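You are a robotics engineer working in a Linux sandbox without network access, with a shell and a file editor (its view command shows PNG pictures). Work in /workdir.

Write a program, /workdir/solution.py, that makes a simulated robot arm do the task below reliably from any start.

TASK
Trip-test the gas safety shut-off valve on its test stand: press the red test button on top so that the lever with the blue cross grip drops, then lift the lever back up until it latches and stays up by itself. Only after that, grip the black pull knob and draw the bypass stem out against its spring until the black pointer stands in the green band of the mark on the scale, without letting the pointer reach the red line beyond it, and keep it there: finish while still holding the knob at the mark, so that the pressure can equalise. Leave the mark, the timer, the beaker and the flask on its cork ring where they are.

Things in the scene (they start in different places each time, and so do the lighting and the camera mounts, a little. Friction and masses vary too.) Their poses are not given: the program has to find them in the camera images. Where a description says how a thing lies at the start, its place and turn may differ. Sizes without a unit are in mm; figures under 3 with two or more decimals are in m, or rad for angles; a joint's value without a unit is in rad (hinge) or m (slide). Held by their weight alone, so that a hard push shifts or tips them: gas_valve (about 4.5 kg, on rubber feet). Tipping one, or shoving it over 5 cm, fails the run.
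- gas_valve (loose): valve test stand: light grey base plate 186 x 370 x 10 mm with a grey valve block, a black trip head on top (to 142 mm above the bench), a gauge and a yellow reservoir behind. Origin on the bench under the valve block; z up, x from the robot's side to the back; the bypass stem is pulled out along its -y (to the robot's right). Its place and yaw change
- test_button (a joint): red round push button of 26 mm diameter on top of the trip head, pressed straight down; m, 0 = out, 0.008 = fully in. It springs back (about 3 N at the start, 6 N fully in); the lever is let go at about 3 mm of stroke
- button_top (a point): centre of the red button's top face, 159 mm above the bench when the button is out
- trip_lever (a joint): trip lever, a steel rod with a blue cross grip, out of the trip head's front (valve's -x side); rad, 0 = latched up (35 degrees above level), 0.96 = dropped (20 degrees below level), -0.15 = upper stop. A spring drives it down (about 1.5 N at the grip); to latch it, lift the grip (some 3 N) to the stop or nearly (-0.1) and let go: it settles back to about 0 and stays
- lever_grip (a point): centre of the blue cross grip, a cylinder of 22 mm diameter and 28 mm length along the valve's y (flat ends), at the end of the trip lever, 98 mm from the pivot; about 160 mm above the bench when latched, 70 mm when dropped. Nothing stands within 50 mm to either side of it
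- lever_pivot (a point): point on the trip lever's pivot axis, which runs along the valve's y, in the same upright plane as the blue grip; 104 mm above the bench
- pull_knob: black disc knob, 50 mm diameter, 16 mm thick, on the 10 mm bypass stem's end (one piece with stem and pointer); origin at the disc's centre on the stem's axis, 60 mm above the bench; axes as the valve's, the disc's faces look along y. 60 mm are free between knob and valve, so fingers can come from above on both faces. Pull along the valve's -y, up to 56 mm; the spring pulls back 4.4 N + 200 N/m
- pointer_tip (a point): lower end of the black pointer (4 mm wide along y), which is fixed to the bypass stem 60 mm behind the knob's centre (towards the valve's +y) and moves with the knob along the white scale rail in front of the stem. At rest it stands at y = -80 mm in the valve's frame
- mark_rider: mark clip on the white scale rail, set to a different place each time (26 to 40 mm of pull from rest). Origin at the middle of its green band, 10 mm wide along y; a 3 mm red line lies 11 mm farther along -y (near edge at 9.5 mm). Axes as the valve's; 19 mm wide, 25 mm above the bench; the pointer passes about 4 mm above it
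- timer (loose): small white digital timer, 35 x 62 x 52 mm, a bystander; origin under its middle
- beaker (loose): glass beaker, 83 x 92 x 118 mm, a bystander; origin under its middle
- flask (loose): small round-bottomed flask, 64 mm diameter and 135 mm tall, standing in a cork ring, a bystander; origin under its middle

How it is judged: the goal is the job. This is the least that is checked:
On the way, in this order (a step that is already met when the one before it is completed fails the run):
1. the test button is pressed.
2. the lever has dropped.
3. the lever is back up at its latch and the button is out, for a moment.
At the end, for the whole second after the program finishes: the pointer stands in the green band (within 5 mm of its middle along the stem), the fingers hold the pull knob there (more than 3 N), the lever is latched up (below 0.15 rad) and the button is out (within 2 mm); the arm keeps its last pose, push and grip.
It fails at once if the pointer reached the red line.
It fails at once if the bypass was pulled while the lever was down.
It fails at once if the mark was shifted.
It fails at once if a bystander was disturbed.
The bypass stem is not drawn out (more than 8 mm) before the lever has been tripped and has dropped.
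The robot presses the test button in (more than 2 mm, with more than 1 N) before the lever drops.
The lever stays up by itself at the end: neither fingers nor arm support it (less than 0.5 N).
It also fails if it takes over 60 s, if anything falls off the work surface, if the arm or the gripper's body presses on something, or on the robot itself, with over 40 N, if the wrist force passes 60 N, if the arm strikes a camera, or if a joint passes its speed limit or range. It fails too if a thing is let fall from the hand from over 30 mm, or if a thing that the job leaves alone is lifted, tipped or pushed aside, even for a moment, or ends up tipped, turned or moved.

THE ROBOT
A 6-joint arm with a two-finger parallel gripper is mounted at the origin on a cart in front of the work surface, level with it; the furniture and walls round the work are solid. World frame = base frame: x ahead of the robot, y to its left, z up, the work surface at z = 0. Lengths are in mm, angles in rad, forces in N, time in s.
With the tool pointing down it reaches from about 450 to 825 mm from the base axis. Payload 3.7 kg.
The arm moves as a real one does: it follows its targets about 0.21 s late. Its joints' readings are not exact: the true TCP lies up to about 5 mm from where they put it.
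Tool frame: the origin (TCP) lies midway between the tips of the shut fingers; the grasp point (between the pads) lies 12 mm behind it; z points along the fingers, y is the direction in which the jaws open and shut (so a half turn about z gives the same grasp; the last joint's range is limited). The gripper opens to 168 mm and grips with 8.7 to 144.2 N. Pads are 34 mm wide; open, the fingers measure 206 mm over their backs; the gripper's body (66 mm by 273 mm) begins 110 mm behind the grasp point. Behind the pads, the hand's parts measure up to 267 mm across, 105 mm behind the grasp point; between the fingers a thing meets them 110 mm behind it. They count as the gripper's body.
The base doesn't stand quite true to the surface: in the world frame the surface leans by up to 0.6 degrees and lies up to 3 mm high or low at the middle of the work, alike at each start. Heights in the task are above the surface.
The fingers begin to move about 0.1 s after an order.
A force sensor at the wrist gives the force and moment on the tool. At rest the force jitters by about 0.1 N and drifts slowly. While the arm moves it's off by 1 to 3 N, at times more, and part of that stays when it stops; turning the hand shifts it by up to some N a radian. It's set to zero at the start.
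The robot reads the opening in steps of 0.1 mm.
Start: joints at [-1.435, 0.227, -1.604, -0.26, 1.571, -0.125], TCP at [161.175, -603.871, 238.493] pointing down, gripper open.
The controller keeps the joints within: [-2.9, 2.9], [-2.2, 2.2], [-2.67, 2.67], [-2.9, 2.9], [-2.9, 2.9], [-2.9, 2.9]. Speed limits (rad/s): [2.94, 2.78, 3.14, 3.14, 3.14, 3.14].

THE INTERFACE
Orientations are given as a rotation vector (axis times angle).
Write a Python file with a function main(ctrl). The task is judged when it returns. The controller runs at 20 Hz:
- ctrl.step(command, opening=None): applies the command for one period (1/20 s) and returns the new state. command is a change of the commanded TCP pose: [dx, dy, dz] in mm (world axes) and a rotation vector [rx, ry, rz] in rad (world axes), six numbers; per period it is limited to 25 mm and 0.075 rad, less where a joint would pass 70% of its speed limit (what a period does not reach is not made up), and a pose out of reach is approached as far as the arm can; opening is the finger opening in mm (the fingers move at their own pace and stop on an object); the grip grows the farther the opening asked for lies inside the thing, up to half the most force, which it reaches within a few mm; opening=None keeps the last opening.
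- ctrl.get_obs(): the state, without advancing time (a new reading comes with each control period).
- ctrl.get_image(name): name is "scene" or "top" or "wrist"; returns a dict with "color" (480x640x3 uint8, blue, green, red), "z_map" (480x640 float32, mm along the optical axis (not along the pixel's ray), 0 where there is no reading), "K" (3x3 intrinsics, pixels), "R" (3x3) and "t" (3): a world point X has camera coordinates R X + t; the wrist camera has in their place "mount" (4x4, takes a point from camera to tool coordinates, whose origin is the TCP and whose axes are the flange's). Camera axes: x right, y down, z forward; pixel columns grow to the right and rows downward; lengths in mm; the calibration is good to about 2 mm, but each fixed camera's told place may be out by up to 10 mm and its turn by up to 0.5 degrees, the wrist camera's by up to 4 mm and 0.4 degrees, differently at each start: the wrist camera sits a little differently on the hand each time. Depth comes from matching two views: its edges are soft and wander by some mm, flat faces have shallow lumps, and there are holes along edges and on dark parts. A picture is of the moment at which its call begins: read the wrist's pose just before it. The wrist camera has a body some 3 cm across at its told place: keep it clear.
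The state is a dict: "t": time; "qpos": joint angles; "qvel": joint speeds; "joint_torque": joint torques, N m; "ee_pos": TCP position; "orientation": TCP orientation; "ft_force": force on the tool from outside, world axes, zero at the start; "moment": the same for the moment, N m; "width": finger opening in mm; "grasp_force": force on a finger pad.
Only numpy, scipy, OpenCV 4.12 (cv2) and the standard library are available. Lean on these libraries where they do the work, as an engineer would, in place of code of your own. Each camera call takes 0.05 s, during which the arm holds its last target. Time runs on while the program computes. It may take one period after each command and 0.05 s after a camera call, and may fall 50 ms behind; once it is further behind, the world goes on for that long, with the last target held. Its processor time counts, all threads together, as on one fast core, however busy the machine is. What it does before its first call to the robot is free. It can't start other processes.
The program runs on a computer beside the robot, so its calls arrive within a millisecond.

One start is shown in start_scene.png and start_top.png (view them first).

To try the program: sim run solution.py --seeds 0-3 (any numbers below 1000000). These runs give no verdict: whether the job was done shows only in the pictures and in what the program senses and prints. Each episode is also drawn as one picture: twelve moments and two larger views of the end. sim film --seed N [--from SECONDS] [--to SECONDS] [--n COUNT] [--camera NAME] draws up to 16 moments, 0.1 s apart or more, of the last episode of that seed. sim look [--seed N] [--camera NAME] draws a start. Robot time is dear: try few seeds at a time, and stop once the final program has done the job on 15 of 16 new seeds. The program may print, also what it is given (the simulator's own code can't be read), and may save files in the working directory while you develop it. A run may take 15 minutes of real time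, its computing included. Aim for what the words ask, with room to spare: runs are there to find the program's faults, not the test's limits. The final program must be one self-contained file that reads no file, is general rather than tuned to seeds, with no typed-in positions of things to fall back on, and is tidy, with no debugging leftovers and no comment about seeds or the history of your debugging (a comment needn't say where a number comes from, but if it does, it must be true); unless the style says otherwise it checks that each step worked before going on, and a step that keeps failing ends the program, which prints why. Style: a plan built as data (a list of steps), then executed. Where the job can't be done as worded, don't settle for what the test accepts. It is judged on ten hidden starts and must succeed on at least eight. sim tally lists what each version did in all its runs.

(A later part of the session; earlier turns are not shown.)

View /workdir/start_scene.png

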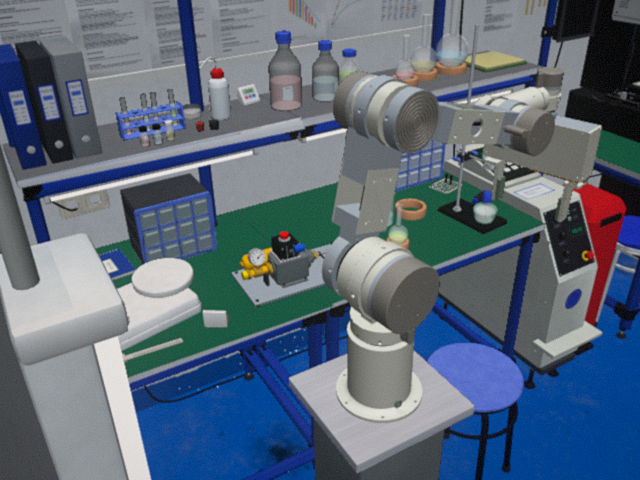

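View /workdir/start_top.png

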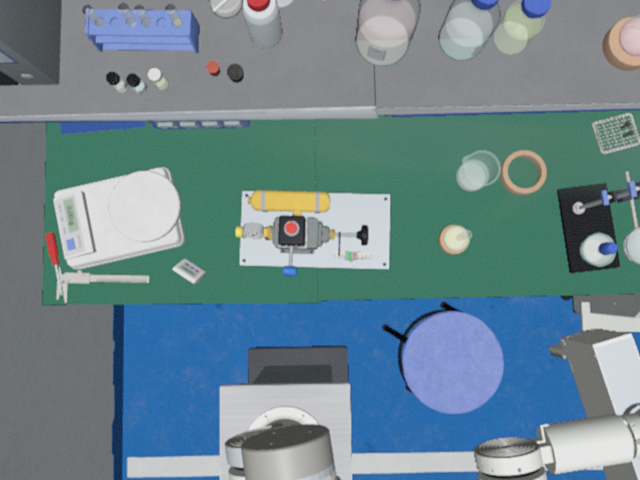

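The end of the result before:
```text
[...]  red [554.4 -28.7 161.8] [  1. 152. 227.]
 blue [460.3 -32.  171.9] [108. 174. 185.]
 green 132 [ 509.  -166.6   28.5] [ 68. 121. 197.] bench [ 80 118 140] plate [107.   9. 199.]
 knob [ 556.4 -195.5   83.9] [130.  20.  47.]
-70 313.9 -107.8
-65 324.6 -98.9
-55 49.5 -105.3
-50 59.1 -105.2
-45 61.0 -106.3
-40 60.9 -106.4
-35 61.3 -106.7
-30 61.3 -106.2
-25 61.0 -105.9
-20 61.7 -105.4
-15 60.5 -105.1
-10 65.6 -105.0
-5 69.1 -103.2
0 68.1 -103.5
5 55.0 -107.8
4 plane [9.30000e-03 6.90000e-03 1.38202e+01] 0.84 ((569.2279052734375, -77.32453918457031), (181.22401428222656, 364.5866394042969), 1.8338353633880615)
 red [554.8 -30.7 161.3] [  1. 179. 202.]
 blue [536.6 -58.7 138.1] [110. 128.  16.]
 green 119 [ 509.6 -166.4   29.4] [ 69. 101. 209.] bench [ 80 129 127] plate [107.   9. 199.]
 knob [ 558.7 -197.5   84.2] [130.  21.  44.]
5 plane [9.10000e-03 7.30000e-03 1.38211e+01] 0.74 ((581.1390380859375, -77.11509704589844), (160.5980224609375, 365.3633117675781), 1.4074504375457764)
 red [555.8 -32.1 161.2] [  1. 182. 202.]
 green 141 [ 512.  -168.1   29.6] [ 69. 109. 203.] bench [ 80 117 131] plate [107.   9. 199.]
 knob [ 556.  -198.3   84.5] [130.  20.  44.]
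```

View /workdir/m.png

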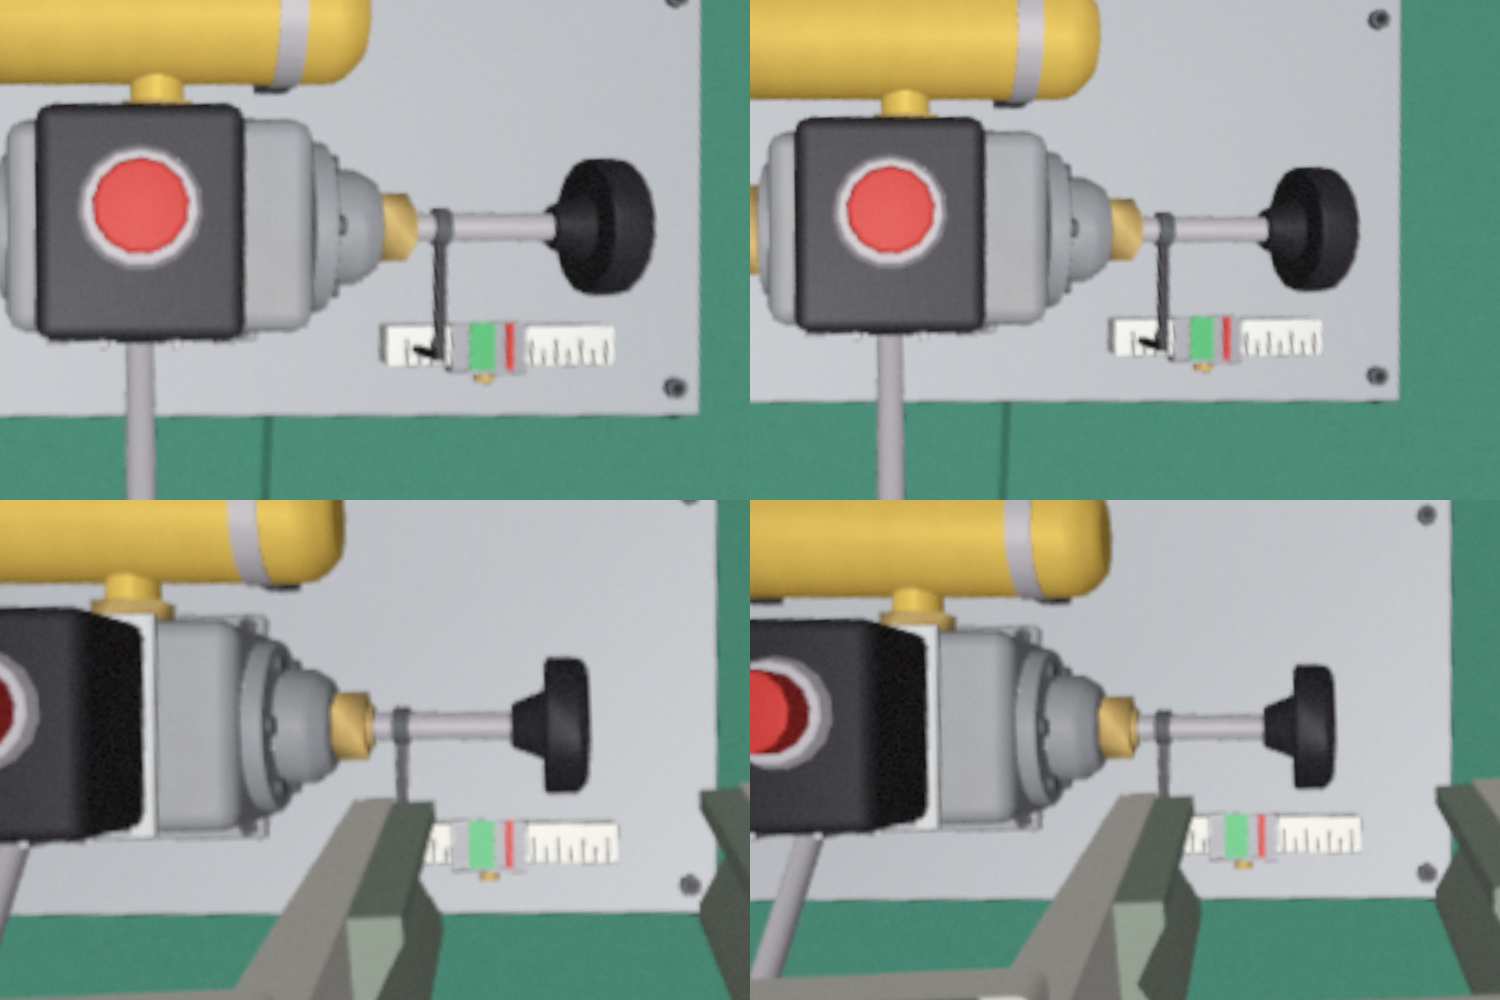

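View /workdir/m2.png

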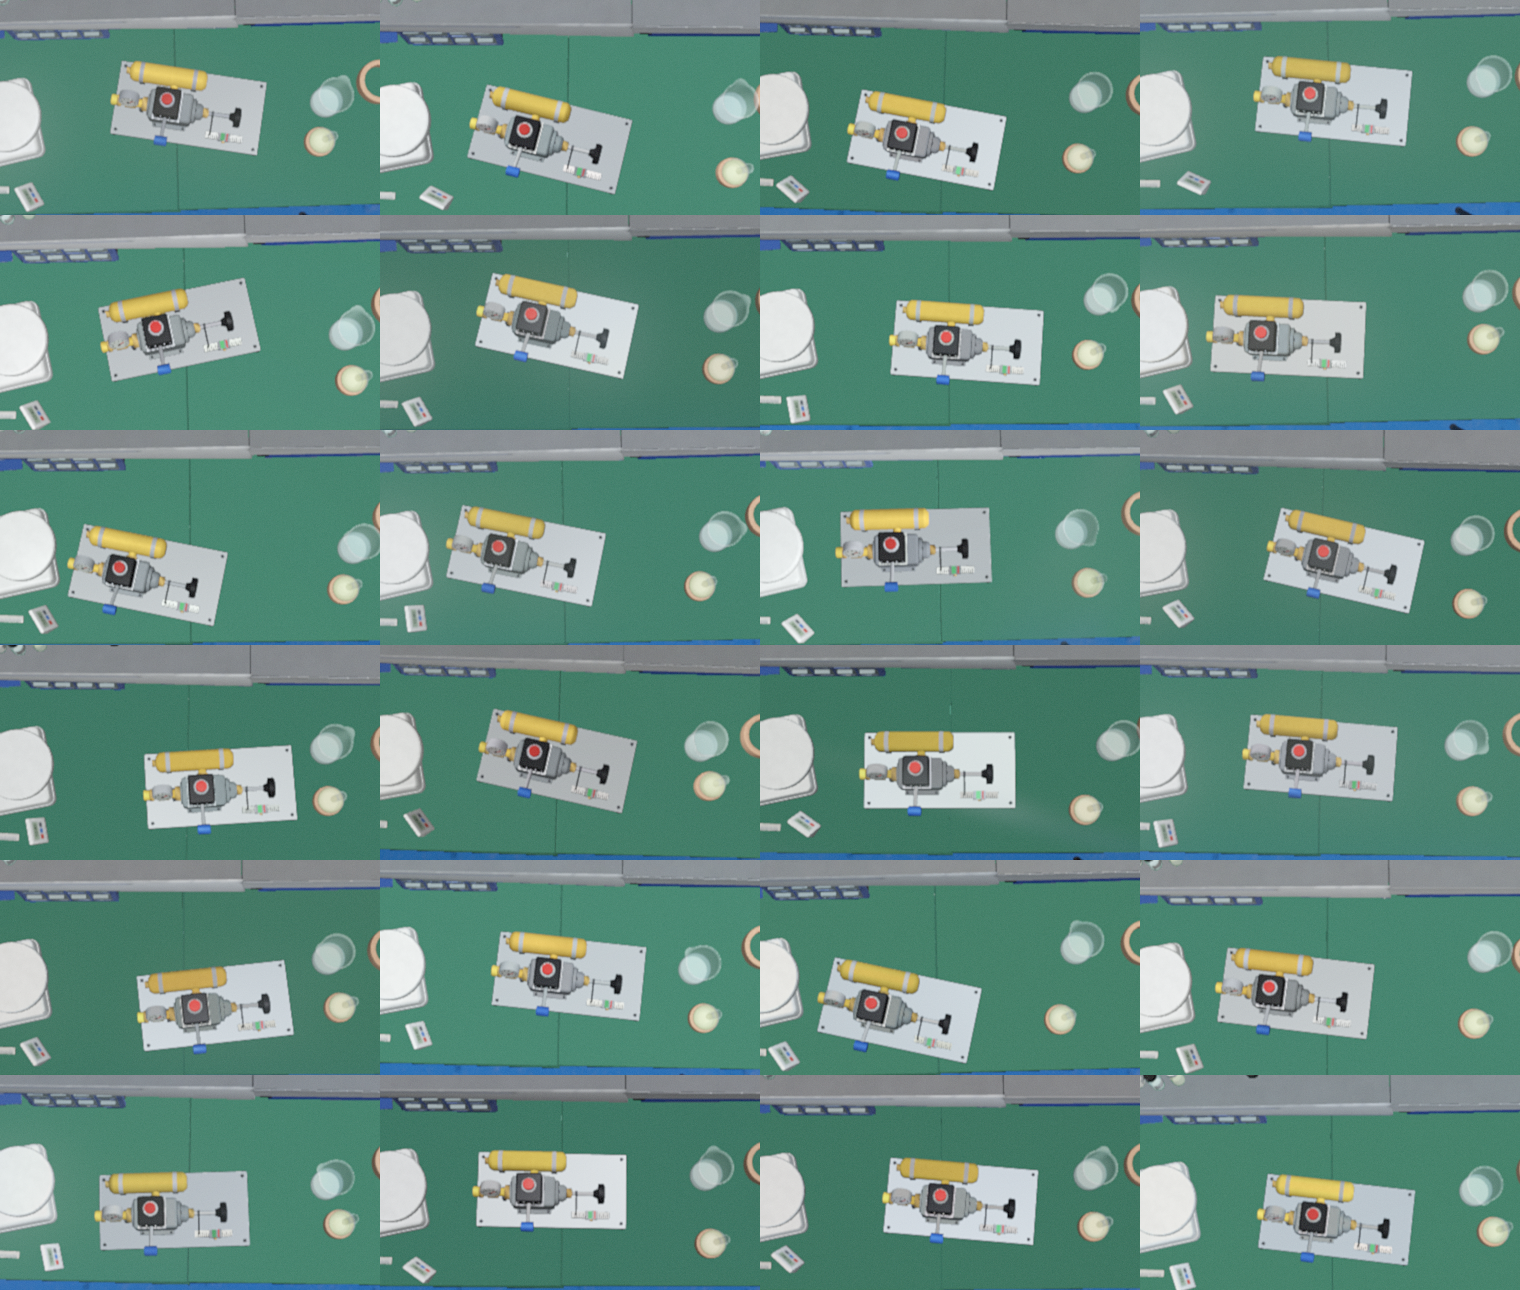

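```bash
cd /workdir; cat > dev/v3.py <<'E'
import numpy as np,pickle,cv2
log,sh=pickle.load(open('dev/p1.pkl','rb'))
for q,o in log[120:182:2]: print(round(o['t'],2),(o['ee_pos']-q).round(1),o['ft_force'].round(1),round(o['width'],1))
print(np.abs([o['ft_force'] for _,o in log]).max(0))
im=sh[3][1]['wrist'];K=im['K'];v,u=np.mgrid[:480,:640];z=im['z_map']
P=np.stack([(u-K[0,2])/K[0,0]*z,(v-K[1,2])/K[1,1]*z,z],-1)@im['mount'][:3,:3].T+im['mount'][:3,3]
for r in range(256,330,4):
    m=(z[r]>0)&(P[r,:,2]<5)&(abs(P[r,:,1])<45)
    if m.any():q=P[r][m];print(r,m.sum(),q[:,1].min().round(1),q[:,1].max().round(1),q[:,1].mean().round(1),np.median(q,0).round(1),P[r,333].round(1))
E
python3 dev/v3.py
```

```text
6.4 [ -2.4 -13.7   9.4] [ 0.2  1.  -1.1] 62.1
6.5 [-1.8 -9.8  6.7] [-0.6  0.3 -0.2] 60.3
6.6 [-1.  -4.8  3.5] [-0.1  0.6  0.3] 60.0
6.7 [-0.5 -1.9  1.5] [-0.4  0.8 -0.5] 60.0
6.8 [-0.1 -1.   1. ] [-0.3 -0.  -0.3] 60.0
6.9 [ 0.1 -0.8  1. ] [-0.4 -0.1 -0.3] 60.0
7.0 [ 0.1 -0.7  0.9] [-0.3 -0.1 -0.1] 60.0
7.1 [ 0.1 -0.5  0.8] [-0.4 -0.  -0.1] 60.0
7.35 [-0.3 -0.3  0.6] [-0.5 -0.2 -0.2] 60.0
7.45 [-2.4 -0.4  0.6] [-0.5 -0.  -0.2] 56.6
7.55 [-5.7 -0.8  0.7] [-0.3 -0.3 -0.5] 43.1
7.65 [-9.  -0.8  0.8] [-0.7 -0.3 -0.1] 27.7
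7.75 [-12.1  -0.8   0.7] [-0.8 -0.1 -0.3] 12.1
7.85 [-14.6  -0.7   0.7] [-0.9 -1.   0.1] 1.8
7.95 [-16.4  -0.8   0.7] [-0.8  0.2  0.5] 0.4
8.05 [-17.6  -0.9   0.7] [-0.3 -0.4  0.1] 0.4
8.15 [-18.2  -1.    0.6] [-0.5 -0.2  0.2] 0.4
8.25 [-18.1  -1.    0.6] [-1.1  0.4 -0.2] 0.4
8.35 [-17.3  -0.9   0.5] [ 0.  -0.1  0.3] 0.4
8.45 [-15.9  -0.8   0.3] [-0.2 -0.2  0. ] 0.4
8.55 [-13.9  -0.6   0.1] [ 0.2 -0.1 -0.4] 0.4
8.65 [-11.2  -0.4  -0.1] [-0.1  0.5  0.2] 0.4
8.75 [-7.9 -0.1 -0.4] [-0.4  0.2 -0.6] 0.4
8.85 [-4.2  0.2 -0.8] [-0.4  0.  -0.4] 0.4
8.95 [-2.   0.3 -0.8] [-0.2 -0.  -0.5] 0.4
9.05 [-0.7  0.1  0.1] [-0.2  0.4 -0.5] 0.4
9.15 [-0.1 -0.1  1. ] [-0.2 -0.1 -0.1] 0.4
9.25 [ 0.1 -0.2  1.1] [-0.6 -0.  -0.1] 0.4
9.35 [ 0.1 -0.2  0.9] [-0.6  0.  -0.2] 0.4
9.6 [0.1 0.3 0.6] [-0.6 -0.1 -0.2] 0.4
9.7 [0.8 4.2 0.6] [-0.7  0.2 -0.2] 3.8
[1.56087527 1.91556223 1.7497497 ]
260 29 -17.4 19.6 1.0 [16.1  9.4 -5.5] [  84.    -5.6 -219.6]
264 56 -17.6 18.9 0.4 [ 16.1   0.5 -14. ] [ 15.2   0.8 -11.1]
268 60 -18.1 22.5 0.9 [ 16.5   0.9 -23.1] [ 16.    0.5 -21.7]
272 62 -17.4 24.0 1.2 [ 16.5   1.3 -30.4] [ 15.5   0.4 -27.6]
276 65 -18.1 24.9 1.3 [ 16.    1.3 -36. ] [ 15.2   0.2 -33.8]
280 67 -17.8 20.2 1.1 [ 16.    1.1 -42.6] [ 15.7  -0.  -41.8]
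284 73 -21.2 26.6 0.9 [ 16.    0.9 -48.5] [ 15.7  -0.2 -47.8]
288 73 -18.1 24.3 1.2 [ 16.2   1.2 -54.7] [ 15.7  -0.4 -53.7]
292 77 -19.3 24.0 1.0 [ 16.2   1.  -60. ] [ 15.7  -0.5 -59. ]
296 80 -19.6 20.9 1.0 [ 16.4   1.1 -65.6] [ 15.5  -0.6 -63.6]
300 83 -18.6 25.1 1.7 [ 16.2   1.8 -69.9] [ 14.1  -0.7 -65.5]
304 86 -26.5 28.0 1.3 [ 16.4   1.6 -75. ] [ 11.6  -0.6 -64.7]
308 85 -21.4 22.5 1.2 [ 16.3   1.9 -78.9] [  7.4  -0.5 -60.5]
312 87 -21.9 23.2 1.5 [ 16.2   3.1 -82.9] [ -8.3   0.4 -33.4]
316 94 -27.3 22.4 1.1 [ 16.2   2.9 -86.7] [-10.4   0.4 -34.6]
320 231 -44.1 44.5 0.7 [  25.4    2.9 -108. ] [-10.5   0.3 -39.6]
324 259 -44.9 44.9 0.5 [  27.5    3.2 -114.8] [ -9.8   0.1 -45.7]
328 266 -45.0 44.8 0.5 [  27.5    3.3 -117.6] [ -9.6  -0.1 -50.6]
```

```bash
cd /workdir; cat > solution.py <<'E'
"""Trip-test the gas shut-off valve, latch it again, then hold its bypass at the mark.

The job is the list PLAN at the end of this file. Every step checks its own
result and raises StepFailed if it is not good. Units: mm, rad, N, s.

"Valve coordinates" have the valve's axes, and their origin on the bench
straight under the test button.
"""
from collections import namedtuple

import cv2
import numpy as np
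from scipy import ndimage
from scipy.spatial.transform import Rotation, Slerp

# The valve.
PLATE_TOP = 10.0
PLATE_SIZE = (186.0, 370.0)
PLATE_CENTRE = (14.0, -48.0)
BUTTON_TOP = 159.0
LEVER_LENGTH = 98.0
LEVER_LEVEL = np.radians(35)    # lever angle at which the rod is level
LEVER_DROPPED = 0.96
PIVOT_HEIGHT = 104.0
GRIP_RADIUS = 11.0
GRIP_LENGTH = 28.0
STEM_HEIGHT = 60.0
KNOB_DIAMETER = 50.0
KNOB_THICKNESS = 16.0
KNOB_TO_POINTER = 60.0
POINTER_REST = -109.0           # where the search for the pointer begins
POINTER_ARM_HEIGHT = 57.0
MARK_HEIGHT = 25.0
BAND_WIDTH = 10.0

# The robot.
PERIOD = 0.05
PAD_HALF_WIDTH = 17.0
CAMERA_AHEAD = 84.0             # wrist camera from the TCP, along the tool's x
CAMERA_BEHIND = 220.0           # and against the tool's z
WRIST_BEHIND = 313.0
INNER_REACH = 450.0

# How the job is done.
SHELF_MARGIN = 40.0             # from the wrist camera's centre to the shelf
SAFE_HEIGHT = 205.0             # fingertips clear every part of the valve
FORCE_LIMIT = 30.0
BUTTON_STROKE = 6.0
LEVER_OPENING = 64.0
KNOB_OPENING = 40.0
KNOB_GRIP_ABOVE_AXIS = 14.0     # fingertips stay clear of the knob's hub


class StepFailed(Exception):
    """A step did not work; it may be tried again."""


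class Unsafe(Exception):
    """Something happened after which the robot must not carry on."""


def require(condition, reason):
    if not condition:
        raise StepFailed(reason)


class Frame(namedtuple("Frame", "rot origin")):
    """A coordinate frame given in the world."""

    def to_world(self, points):
        return np.asarray(points, float) @ self.rot.as_matrix().T + self.origin

    def from_world(self, points):
        return (np.asarray(points, float) - self.origin) @ self.rot.as_matrix()


WORLD = Frame(Rotation.identity(), np.zeros(3))


# ---------------------------------------------------------------- the arm

class Arm:
    """Smooth, force-guarded motion of the TCP and the fingers."""

    def __init__(self, ctrl):
        self.ctrl = ctrl
        self.obs = ctrl.get_obs()
        self.pos = np.array(self.obs["ee_pos"])
        self.rot = Rotation.from_rotvec(self.obs["orientation"])

    def step(self, pos=None, rot=None, opening=None):
        pos = self.pos if pos is None else np.array(pos, float)
        rot = self.rot if rot is None else rot
        command = np.r_[pos - self.pos, (rot * self.rot.inv()).as_rotvec()]
        self.obs = self.ctrl.step(command, opening)
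        self.pos, self.rot = pos, rot
        force = np.linalg.norm(self.obs["ft_force"])
        if force > FORCE_LIMIT:
            self.ctrl.step(np.r_[self.obs["ee_pos"] - pos, 0, 0, 0])
            raise Unsafe(f"unexpected force of {force:.0f} N")

    def wait(self, seconds):
        """Hold still and return the mean force on the tool meanwhile."""
        forces = []
        for _ in range(round(seconds / PERIOD)):
            self.step()
            forces.append(self.obs["ft_force"])
        return np.mean(forces, axis=0)

    def move(self, goal, rot=None, speed=200.0, opening=None, swing=False):
        """Go to a pose: on a straight line or, with swing, round the base."""
        rot = self.rot if rot is None else rot
        ends = np.array([self.pos, goal])
        turn = Slerp([0, 1], Rotation.concatenate([self.rot, rot]))
        distance = np.linalg.norm(ends[1] - ends[0])
        seconds = max(distance / speed, np.sqrt(distance / 150),
                      (rot * self.rot.inv()).magnitude() / 0.5, 0.2)
        if swing:
            ends[:, :2] = np.c_[np.hypot(*ends[:, :2].T), np.arctan2(ends[:, 1], ends[:, 0])]
        for share in ease(seconds):
            p = ends[0] + share * (ends[1] - ends[0])
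            if swing:
                p[:2] = p[0] * np.cos(p[1]), p[0] * np.sin(p[1])
            self.step(p, turn(share), opening)

    def arrive(self, goal, rot=None, **how):
        """Move in free space and come to rest; later moves start from the pose reached."""
        self.move(goal, rot, **how)
        self.wait(0.55)
        miss = np.linalg.norm(self.obs["ee_pos"] - self.pos)
        self.pos = np.array(self.obs["ee_pos"])
        require(miss < 4, f"the arm stopped {miss:.0f} mm from its target")

    def fingers(self, opening, speed=120.0):
        start = self.obs["width"]
        for share in ease(max(abs(opening - start) / speed, 0.1)):
            self.step(opening=start + share * (opening - start))
        self.wait(0.35)


def ease(seconds):
    """One share of the way per period, starting and ending gently."""
    t = np.linspace(0, 1, int(np.ceil(seconds / PERIOD)) + 1)[1:]
    return np.clip(t * t * (3 - 2 * t), 0, 1)


# ---------------------------------------------------------------- vision

class View:
    """One colour and depth picture with the pose of its camera."""

    def __init__(self, image, camera):
        self.color, self.depth, self.K = image["color"], image["z_map"], image["K"]
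        self.camera = camera

    def select(self, mask):
        """Pixel mask -> rays in camera coordinates (z = 1) and their depths."""
        v, u = np.nonzero(mask)
        return np.c_[u, v, np.ones(len(u))] @ np.linalg.inv(self.K).T, self.depth[v, u]

    def points(self, mask, frame):
        """Points, in frame, of those pixels of mask that have a depth."""
        rays, depth = self.select(mask & (self.depth > 0))
        return frame.from_world(self.camera.to_world(rays * depth[:, None]))

    def colour_mask(self, name):
        hsv = cv2.cvtColor(self.color, cv2.COLOR_BGR2HSV)
        hue, sat, val = cv2.split(hsv)
        if name == "red":
            return ((hue < 8) | (hue > 171)) & (sat > 80) & (val > 70)
        if name == "blue":
            return (hue > 98) & (hue < 124) & (sat > 90) & (val > 45)
        return (sat < 50) & (val > 80)

    def blobs(self, mask, frame, min_pixels):
        """(mask, median point in frame) of each sizeable blob, largest first."""
        _, labels, stats, _ = cv2.connectedComponentsWithStats(mask.astype(np.uint8))
        areas = stats[1:, cv2.CC_STAT_AREA]
        for label in 1 + np.argsort(-areas)[:np.count_nonzero(areas >= min_pixels)]:
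            blob = labels == label
            points = self.points(blob, frame)
            if len(points) > 4:
                yield blob, np.median(points, axis=0)

    def keep(self, mask, frame, low, high):
        """The part of mask whose points lie in a box of frame."""
        mask = mask & (self.depth > 0)
        points = self.points(mask, frame)
        mask[mask] = np.all((points > low) & (points < high), axis=1)
        return mask

    def centre(self, blob, frame, behind=0.0):
        """The point under the middle of a blob's outline, `behind` its surface."""
        moments = cv2.moments(cv2.convexHull(cv2.findNonZero(blob.astype(np.uint8))))
        ray = np.linalg.solve(self.K, [moments["m10"], moments["m01"], moments["m00"]])
        ray /= ray[2]
        depth = np.median(self.depth[blob & (self.depth > 0)]) + behind / np.linalg.norm(ray)
        return frame.from_world(self.camera.to_world(ray * depth))

    def plan_view(self, frame, xs, ys, height):
        """Colours on the grid xs by ys of a level plane of frame."""
        grid = np.stack(np.meshgrid(xs, ys, [height], indexing="ij"), axis=-1)[:, :, 0]
        uvw = self.camera.from_world(frame.to_world(grid)) @ self.K.T
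        pixels = (uvw[..., :2] / uvw[..., 2:]).astype(np.float32)
        return cv2.remap(self.color, pixels, None, cv2.INTER_LINEAR).astype(float)


def peak_span(coords, profile):
    """Lower and upper coordinate at which the highest peak has half its height."""
    above, _ = ndimage.label(profile > profile.max() / 2)
    span = coords[above == above[profile.argmax()]]
    half_cell = (coords[1] - coords[0]) / 2
    return span[0] - half_cell, span[-1] + half_cell


def fit_plate(view, rough):
    """Rotation of the base plate and a point on its top, from a rough valve frame."""
    centre = np.r_[PLATE_CENTRE, PLATE_TOP]
    reach = np.r_[np.divide(PLATE_SIZE, 2) + 25, 16]
    mask = view.keep(view.colour_mask("grey"), rough, centre - reach, centre + reach)
    points = view.points(mask, rough)
    require(len(points) > 3000, "the base plate is not in view")
    design = np.c_[points[:, :2], np.ones(len(points))]
    plane = np.array([0, 0, np.median(points[:, 2])])
    for tolerance in (5, 3, 3):
        flat = np.abs(design @ plane - points[:, 2]) < tolerance
        plane = np.linalg.lstsq(design[flat], points[flat, 2], rcond=None)[0]
    mask[mask] = flat
    mask = cv2.morphologyEx(mask.astype(np.uint8), cv2.MORPH_OPEN, np.ones((4, 4))) > 0
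    outline = view.points(mask, rough)[:, :2].astype(np.float32)
    _, size, degrees = cv2.minAreaRect(outline)
    require(np.allclose(sorted(size), PLATE_SIZE, atol=15),
            f"the base plate measures {min(size):.0f} x {max(size):.0f} mm")
    yaw = np.radians((degrees + 45) % 90 - 45)
    lean = Rotation.from_rotvec([plane[1], -plane[0], 0])
    return rough.rot * lean * Rotation.from_euler("z", yaw), rough.to_world([0, 0, plane[2]])


def find_button(view, valve):
    """Centre of the red button's top."""
    mask = view.keep(view.colour_mask("red"), valve, [-40, -40, 140], [40, 40, 180])
    blob, _ = next(view.blobs(mask, valve, 150), (None, None))
    require(blob is not None, "the red button is not in view")
    return view.centre(blob, valve)


def find_grip(view, valve):
    """Centre of the lever's blue grip, and the lever's angle."""
    for blob, point in view.blobs(view.colour_mask("blue"), valve, 80):
        if -140 < point[0] < -55 and abs(point[1]) < 20 and 50 < point[2] < 200:
            grip = view.centre(blob, valve, behind=0.87 * GRIP_RADIUS)
            rise = np.clip((grip[2] - PIVOT_HEIGHT) / LEVER_LENGTH, -1, 1)
            return grip, LEVER_LEVEL - np.arcsin(rise)
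    raise StepFailed("the lever's blue grip is not in view")


def find_pointer(view, valve, near):
    """y of the pointer: the thin dark arm that leads from the stem to the scale."""
    ys = near + np.arange(-14, 14, 0.1)
    grey = view.plan_view(valve, np.arange(-21, -10), ys, POINTER_ARM_HEIGHT).mean(axis=(0, 2))
    darkness = ndimage.black_tophat(grey, size=90) / np.median(grey)
    low, high = peak_span(ys, darkness)
    require(darkness.max() > 0.2 and 2 < high - low < 7, "the pointer is not in view")
    return (low + high) / 2


def find_band(view, valve, near):
    """y of both edges of the green band, or None if it is hidden."""
    ys = near + np.arange(-20, 20, 0.1)
    blue, green, red = cv2.split(view.plan_view(valve, np.arange(-56, -36), ys, MARK_HEIGHT))
    greenness = np.sort(green - np.maximum(red, blue), axis=0)[-4:].mean(axis=0)
    return peak_span(ys, greenness) if greenness.max() > 28 else None


def find_knob_x(view, valve, y):
    """x of the centre of the black disc that stands at y."""
    xs = np.arange(-40, 40, 0.2)
    grey = view.plan_view(valve, xs, y + np.arange(-3, 4), STEM_HEIGHT).mean(axis=(1, 2))
    low, high = peak_span(xs, np.percentile(grey, 85) - grey)
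    require(abs(high - low - KNOB_DIAMETER) < 8, "the knob is not in view")
    return (low + high) / 2


# ---------------------------------------------------------------- the steps

def lever_arm(angle):
    """From the lever's pivot to its grip, in valve coordinates."""
    rise = LEVER_LEVEL - angle
    return LEVER_LENGTH * np.array([-np.cos(rise), 0, np.sin(rise)])


class Job:
    """The steps, and what they have found out so far."""

    def __init__(self, ctrl):
        self.ctrl = ctrl
        self.arm = Arm(ctrl)
        self.mount_error = np.zeros(3)  # correction of the wrist camera's place
        self.valve = None               # Frame of the valve coordinates
        self.shelf_x = None             # world x of the shelf's front edge
        self.pivot = None               # from here on in valve coordinates
        self.knob = None
        self.pointer_rest = None
        self.mark = None

    # Helpers.

    def look(self):
        obs = self.ctrl.get_obs()
        image = self.ctrl.get_image("wrist")
        tool = Frame(Rotation.from_rotvec(obs["orientation"]), obs["ee_pos"])
        mount = image["mount"]
        return View(image, Frame(tool.rot * Rotation.from_matrix(mount[:3, :3]),
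                                 tool.to_world(mount[:3, 3] + self.mount_error)))

    def lean_at(self, point):
        """How far the hand leans towards the robot when it works at a point.

        Upright, unless that brings the camera near the shelf or folds the arm too far.
        """
        x, y, _ = self.valve.to_world(point)
        least = (x + CAMERA_AHEAD + SHELF_MARGIN - self.shelf_x) / CAMERA_BEHIND
        most = (np.hypot(x, y) - INNER_REACH) / WRIST_BEHIND
        return max(least, min(most, 0.0))

    def hand(self, lean):
        """Fingers down, jaws along the valve's y, camera on the far side."""
        return self.valve.rot * Rotation.from_euler("xy", [np.pi, -lean])

    def go(self, point, lean=None, **how):
        rot = None if lean is None else self.hand(lean)
        self.arm.arrive(self.valve.to_world(point), rot, **how)

    def here(self):
        return self.valve.from_world(self.arm.pos)

    def rise(self, height=SAFE_HEIGHT):
        """Draw the hand back along its fingers until the tips are at height."""
        back = -self.arm.rot.apply([0, 0, 1])
        climb = height - self.here()[2]
        if climb > 1:
            self.arm.move(self.arm.pos + back * climb / back[2], speed=150)

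    def force(self):
        """The force on the tool in valve coordinates."""
        return self.valve.rot.inv().apply(self.arm.obs["ft_force"])

    def force_at_rest(self, seconds=0.2):
        return self.valve.rot.inv().apply(self.arm.wait(seconds))

    def look_at_lever(self):
        self.rise()
        self.go([-110, 0, SAFE_HEIGHT], 0.0, opening=LEVER_OPENING)
        view = self.look()
        return (view,) + find_grip(view, self.valve)

    # Steps.

    def locate_valve(self):
        """Rough pose of the valve, and the shelf's edge, from the top camera."""
        image = self.ctrl.get_image("top")
        view = View(image, Frame(Rotation.from_matrix(image["R"].T), -image["R"].T @ image["t"]))
        tall = view.keep(np.ones(view.depth.shape, bool), WORLD,
                         [300, -600, 135], [900, 600, 190])
        buttons, grips = ([point for _, point in view.blobs(tall & view.colour_mask(c), WORLD, 12)]
                          for c in ("red", "blue"))
        pairs = [(b, g) for b in buttons for g in grips if 75 < np.linalg.norm(b - g) < 115]
        require(pairs, "no red button with a blue grip beside it in the top view")
        button, grip = pairs[0]
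        yaw = np.arctan2(button[1] - grip[1], button[0] - grip[0])
        self.valve = Frame(Rotation.from_euler("z", yaw), np.r_[button[:2], 0])

        overhead = view.keep(np.ones(view.depth.shape, bool), WORLD,
                             [button[0], button[1] - 300, 300], [1200, button[1] + 150, 600])
        xs = view.points(overhead, WORLD)[:, 0]
        self.shelf_x = np.percentile(xs, 1) if len(xs) > 500 else np.inf

    def survey_valve(self):
        """Fine pose of the valve from the wrist camera, which is first checked on the shut fingers."""
        self.go([-115, -40, SAFE_HEIGHT + 15], 0.0, speed=280, opening=0, swing=True)
        view = self.look()
        tool = Frame(Rotation.from_rotvec(self.arm.obs["orientation"]), self.arm.obs["ee_pos"])
        near = view.depth < 1.2 * CAMERA_BEHIND
        fingers = view.points(view.keep(near, tool, [5, -40, -60], [30, 40, -12]), tool)
        require(len(fingers) > 500, "the fingers are not in view")
        self.mount_error[:2] += [PAD_HALF_WIDTH, 0] - np.median(fingers[:, :2], axis=0)

        view = self.look()
        rot, on_plate = fit_plate(view, self.valve)
        levelled = Frame(rot, on_plate - rot.apply([0, 0, PLATE_TOP]))
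        button = find_button(view, levelled)
        require(abs(button[2] - BUTTON_TOP) < 5, "the button is not at its height")
        self.valve = Frame(rot, levelled.to_world([button[0], button[1], 0]))
        _, angle = find_grip(view, self.valve)
        require(abs(angle) < 0.15, "the lever is not latched at the start")

    def trip(self):
        """Press the button with the shut fingers and see that the lever has dropped."""
        self.rise()
        x = 8.0
        lean = self.lean_at([x, 0, BUTTON_TOP])
        touch = BUTTON_TOP + PAD_HALF_WIDTH * abs(np.sin(lean))  # a leaning tip meets it edge first
        self.arm.move(self.valve.to_world([x, 0, SAFE_HEIGHT]), self.hand(lean), opening=0)
        self.go([x, 0, touch + 10])
        rest = self.force_at_rest()
        down = self.valve.rot.apply([0, 0, -1])
        while self.force()[2] - rest[2] < 2.0:
            require(self.here()[2] > touch - 12, "the fingers did not meet the button")
            self.arm.step(self.arm.pos + 0.4 * down)
        felt = self.valve.from_world(self.arm.obs["ee_pos"])[2]
        self.arm.move(self.valve.to_world([x, 0, felt - BUTTON_STROKE]), speed=10)
        self.arm.wait(0.4)
        push = self.force_at_rest()[2] - rest[2]
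        require(push > 2.5, f"the button pushes back with only {push:.1f} N")

        # The touch shows how far the camera's heights are out.
        self.valve = Frame(self.valve.rot, self.valve.to_world([0, 0, felt - touch]))
        self.mount_error[2] -= felt - touch

        _, _, angle = self.look_at_lever()
        require(angle > LEVER_DROPPED - 0.2, f"the lever has not dropped (at {angle:.2f} rad)")

    def relatch(self):
        """Take the grip by its flat ends, lift it to the stop, let go and see that it stays."""
        _, grip, angle = self.look_at_lever()
        if angle > 0.15:
            self.pivot = grip - lever_arm(angle)
            lean = self.lean_at(grip)
            depth = 13.0 * np.array([np.sin(lean), 0, -np.cos(lean)])
            self.go(grip + depth, lean, speed=120)
            rest = self.force_at_rest()
            self.arm.fingers(GRIP_LENGTH + 8)
            self.arm.fingers(GRIP_LENGTH - 1.5, speed=20)
            try:
                self.lift_lever(angle, depth, rest)
            finally:
                self.arm.fingers(LEVER_OPENING)
        view, _, angle = self.look_at_lever()
        require(abs(angle) < 0.12, f"the lever did not stay up (at {angle:.2f} rad)")
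        require(find_button(view, self.valve)[2] > BUTTON_TOP - 4, "the button has stayed in")

    def lift_lever(self, start, depth, rest):
        obs = self.arm.obs
        require(obs["grasp_force"] > 3 and abs(obs["width"] - GRIP_LENGTH) < 5,
                f"the fingers missed the grip (opening {obs['width']:.1f} mm)")

        def turn_to(angle):
            """One period on the arc, yielding to loads across it; returns the load against lifting."""
            outward = lever_arm(angle) / LEVER_LENGTH
            lifting = np.array([outward[2], 0, -outward[0]])
            load = self.force() - rest
            across = load - (load @ lifting) * lifting
            self.pivot += 0.01 * (across - np.clip(across, -1.5, 1.5))
            self.arm.step(self.valve.to_world(self.pivot + lever_arm(angle) + depth))
            return -load @ lifting

        angle = -0.06
        for share in ease(2.4):
            turn_to(start + share * (angle - start))
        while turn_to(angle) < 7.0 and angle > -0.21:
            angle -= 0.005
        for share in ease(0.7):
            turn_to(angle + share * (-0.05 - angle))
        self.arm.wait(0.2)

    def read_scale(self):
        """Find the pointer, the mark and the knob from straight above the scale."""
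        self.rise()
        spot = np.array([-CAMERA_AHEAD - 5, POINTER_REST - 20, SAFE_HEIGHT])
        self.arm.move(self.valve.to_world(spot), self.hand(0.0), opening=KNOB_OPENING)
        self.go([spot[0], spot[1], 130])
        view = self.look()
        plate = view.keep(view.colour_mask("grey"), self.valve,
                          [-35, -220, PLATE_TOP - 7], [45, -120, PLATE_TOP + 7])
        require(plate.sum() > 1000, "the base plate is not in view")
        lift = np.median(view.points(plate, self.valve)[:, 2]) - PLATE_TOP
        self.valve = Frame(self.valve.rot, self.valve.to_world([0, 0, lift]))

        self.pointer_rest = find_pointer(view, self.valve, POINTER_REST)
        band = find_band(view, self.valve, self.pointer_rest - 33)
        require(band and abs(band[1] - band[0] - BAND_WIDTH) < 3, "the green band is not in view")
        self.mark = np.mean(band)
        pull = self.pointer_rest - self.mark
        require(23 < pull < 43, f"the mark reads {pull:.0f} mm of pull")
        y = self.pointer_rest - KNOB_TO_POINTER
        self.knob = np.array([find_knob_x(view, self.valve, y), y, STEM_HEIGHT])

    def grip_knob(self):
        """Close on the upper part of the disc, set back a little to keep the scale in view."""
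        if self.arm.obs["width"] < KNOB_OPENING - 5:
            self.arm.fingers(KNOB_OPENING)
        self.rise(110)
        lean = max(self.lean_at(self.knob), self.lean_at(self.knob - [0, 40, 0]), 0.0)
        along = np.array([np.sin(lean), 0, -np.cos(lean)])
        forward = np.array([np.cos(lean), 0, np.sin(lean)])
        # Half a millimetre outwards: the stem gives that way, and not the other.
        target = self.knob - KNOB_GRIP_ABOVE_AXIS * along - 4 * forward - [0, 0.5, 0]
        self.go(target - 35 * along, lean)
        self.go(target, speed=40)
        self.arm.fingers(KNOB_THICKNESS + 7)
        self.arm.fingers(KNOB_THICKNESS - 4, speed=20)
        self.check_hold()

    def check_hold(self):
        obs = self.arm.obs
        require(obs["grasp_force"] > 8 and abs(obs["width"] - KNOB_THICKNESS) < 3,
                f"the knob is not held (opening {obs['width']:.1f} mm, {obs['grasp_force']:.0f} N)")

    def pointer_error(self):
        """How much more pull brings the pointer to the middle of the band."""
        view = self.look()
        pointer = find_pointer(view, self.valve, self.here()[1] + KNOB_TO_POINTER)
        band = find_band(view, self.valve, self.mark)
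        # The pointer may cover the band's near edge, and a finger all of the band.
        if band and abs(band[0] + BAND_WIDTH / 2 - self.mark) < 2:
            return pointer - (band[0] + BAND_WIDTH / 2)
        return pointer - self.mark

    def draw_to_mark(self):
        """Pull most of the way, then correct by sight until the pointer is on the mark."""
        error = self.pointer_error()
        for _ in range(5):
            pull = error - 3 if error > 10 else error
            self.arm.move(self.arm.pos + self.valve.rot.apply([0, -pull, 0]), speed=20)
            self.arm.wait(0.6)
            self.check_hold()
            error = self.pointer_error()
            if abs(error) < 0.8:
                break
        require(abs(error) < 2, f"the pointer stands {error:.1f} mm short of the mark")

    def hold(self):
        """See that the pointer stays where it is."""
        self.arm.wait(1.0)
        self.check_hold()
        error = self.pointer_error()
        require(abs(error) < 3, f"the pointer has crept to {error:.1f} mm short of the mark")
        print(f"Holding the knob {self.pointer_rest - self.mark:.1f} mm out, "
              f"pointer {error:+.1f} mm from the middle of the band.")


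Step = namedtuple("Step", "name action tries")

PLAN = [
    Step("locate the valve", Job.locate_valve, 3),
    Step("survey the valve", Job.survey_valve, 3),
    Step("press the test button", Job.trip, 2),
    Step("latch the lever", Job.relatch, 3),
    Step("read the scale", Job.read_scale, 2),
    Step("grip the knob", Job.grip_knob, 2),
    Step("draw the stem to the mark", Job.draw_to_mark, 2),
    Step("hold at the mark", Job.hold, 2),
]


def main(ctrl):
    job = Job(ctrl)
    for step in PLAN:
        for attempt in range(1, step.tries + 1):
            try:
                step.action(job)
                break
            except StepFailed as reason:
                print(f"'{step.name}' failed (try {attempt} of {step.tries}): {reason}")
            except Unsafe as reason:
                print(f"Stopped during '{step.name}': {reason}")
                return
        else:
            print(f"Stopped: '{step.name}' keeps failing.")
            return
        print(f"{job.arm.obs['t']:5.1f} s  done: {step.name}")
E
cat > dev/tail.py <<'E'

import pickle, time, os
_main=main
def _wrap(n):
    f=globals()[n]
    def g(*a,**k):
        r=f(*a,**k); print('     ',n,[np.round(x,2) for x in r] if isinstance(r,tuple) else (r if r is None else np.round(r,2))); return r
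    globals()[n]=g
for n in('find_button','find_grip','find_pointer','find_band','find_knob_x'):_wrap(n)
class C:
    def __init__(s,c):s.c=c;s.log=[];s.im=[]
    def get_obs(s):return s.c.get_obs()
    def step(s,a,o=None):r=s.c.step(a,o);s.log.append((a,o,r));return r
    def get_image(s,n):o=s.c.get_obs();r=s.c.get_image(n);s.im.append((n,o,r));return r
_J=[];_i=Job.__init__
def _init(s,c):_i(s,c);_J.append(s)
Job.__init__=_init
def main(ctrl):
    c=C(ctrl)
    try:_main(c)
    finally:
        j=_J[0];print('valve',j.valve.origin.round(1),j.valve.rot.as_euler('xyz').round(3),'mount',j.mount_error.round(1),'shelf',j.shelf_x,'pivot',j.pivot)
        Q=np.array([r['qpos'] for _,_,r in c.log]);print('q',Q.min(0).round(2),Q.max(0).round(2))
        pickle.dump((c.log,c.im,tuple(j.valve)),open('/workdir/dev/run_%d_%d.pkl'%(j.valve.origin[0],j.valve.origin[1]),'wb'))
E
cat solution.py dev/tail.py > dev/dbg.py; sim run dev/dbg.py --seeds 3; ls dev
```

```text
seed 3: ran (32.6 s, 0.05 s of it while the program computed)
  peaks (forces smoothed over 0.04 s; joint_speed as a share of its limit): {'wrist_N': 19.69, 'joint_speed': 0.24}
  printed:
      0.0 s  done: locate the valve
          find_button [  3.35   5.62 158.82]
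          find_grip [array([-96.1 ,   1.12, 159.9 ]), np.float64(0.0)]
      3.5 s  done: survey the valve
          find_grip [array([-108.12,    0.14,   69.46]), np.float64(0.97)]
     10.6 s  done: press the test button
          find_grip [array([-108.26,    0.29,   69.6 ]), np.float64(0.97)]
          find_grip [array([-9.6450e+01,  9.0000e-02,  1.5966e+02]), np.float64(0.01)]
          find_button [-1.3000e-01  5.5000e-01  1.5858e+02]
     20.6 s  done: latch the lever
          find_pointer -110.15
          find_band [np.float64(-142.9), np.float64(-133.0)]
          find_knob_x -2.5
     23.1 s  done: read the scale
     27.4 s  done: grip the knob
          find_pointer -109.36
          find_band None
          find_pointer -133.55
          find_band [np.float64(-142.2), np.float64(-132.1)]
          find_pointer -137.1
          find_band [np.float64(-142.2), np.float64(-131.8)]
     30.2 s  done: draw the stem to the mark
          find_pointer -137.1
          find_band [np.float64(-142.1), np.float64(-131.8)]
    Holding the knob 27.8 mm out, pointer -0.0 mm from the middle of the band.
     31.2 s  done: hold at the mark
    valve [556.5 -27.2   2.4] [ 0.006 -0.009  0.03 ] mount [ 0.8 -1.1  1.4] shelf 704.0669500748099 pivot [-15.26327891  -0.72732368 104.10162992]
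    q [-1.44 -0.31 -2.47 -1.    1.57 -0.55] [-0.19  0.41 -1.6  -0.26  1.58 -0.13]
seed 3 drawn, picture: /workdir/pics/film_3_3.png
1 run
dbg.py
kin.py
l.txt
p0.pkl
p0.py
p1.pkl
p1.py
run_556_-27.pkl
tail.py
v0.py
v1.py
v2.py
v3.py
```

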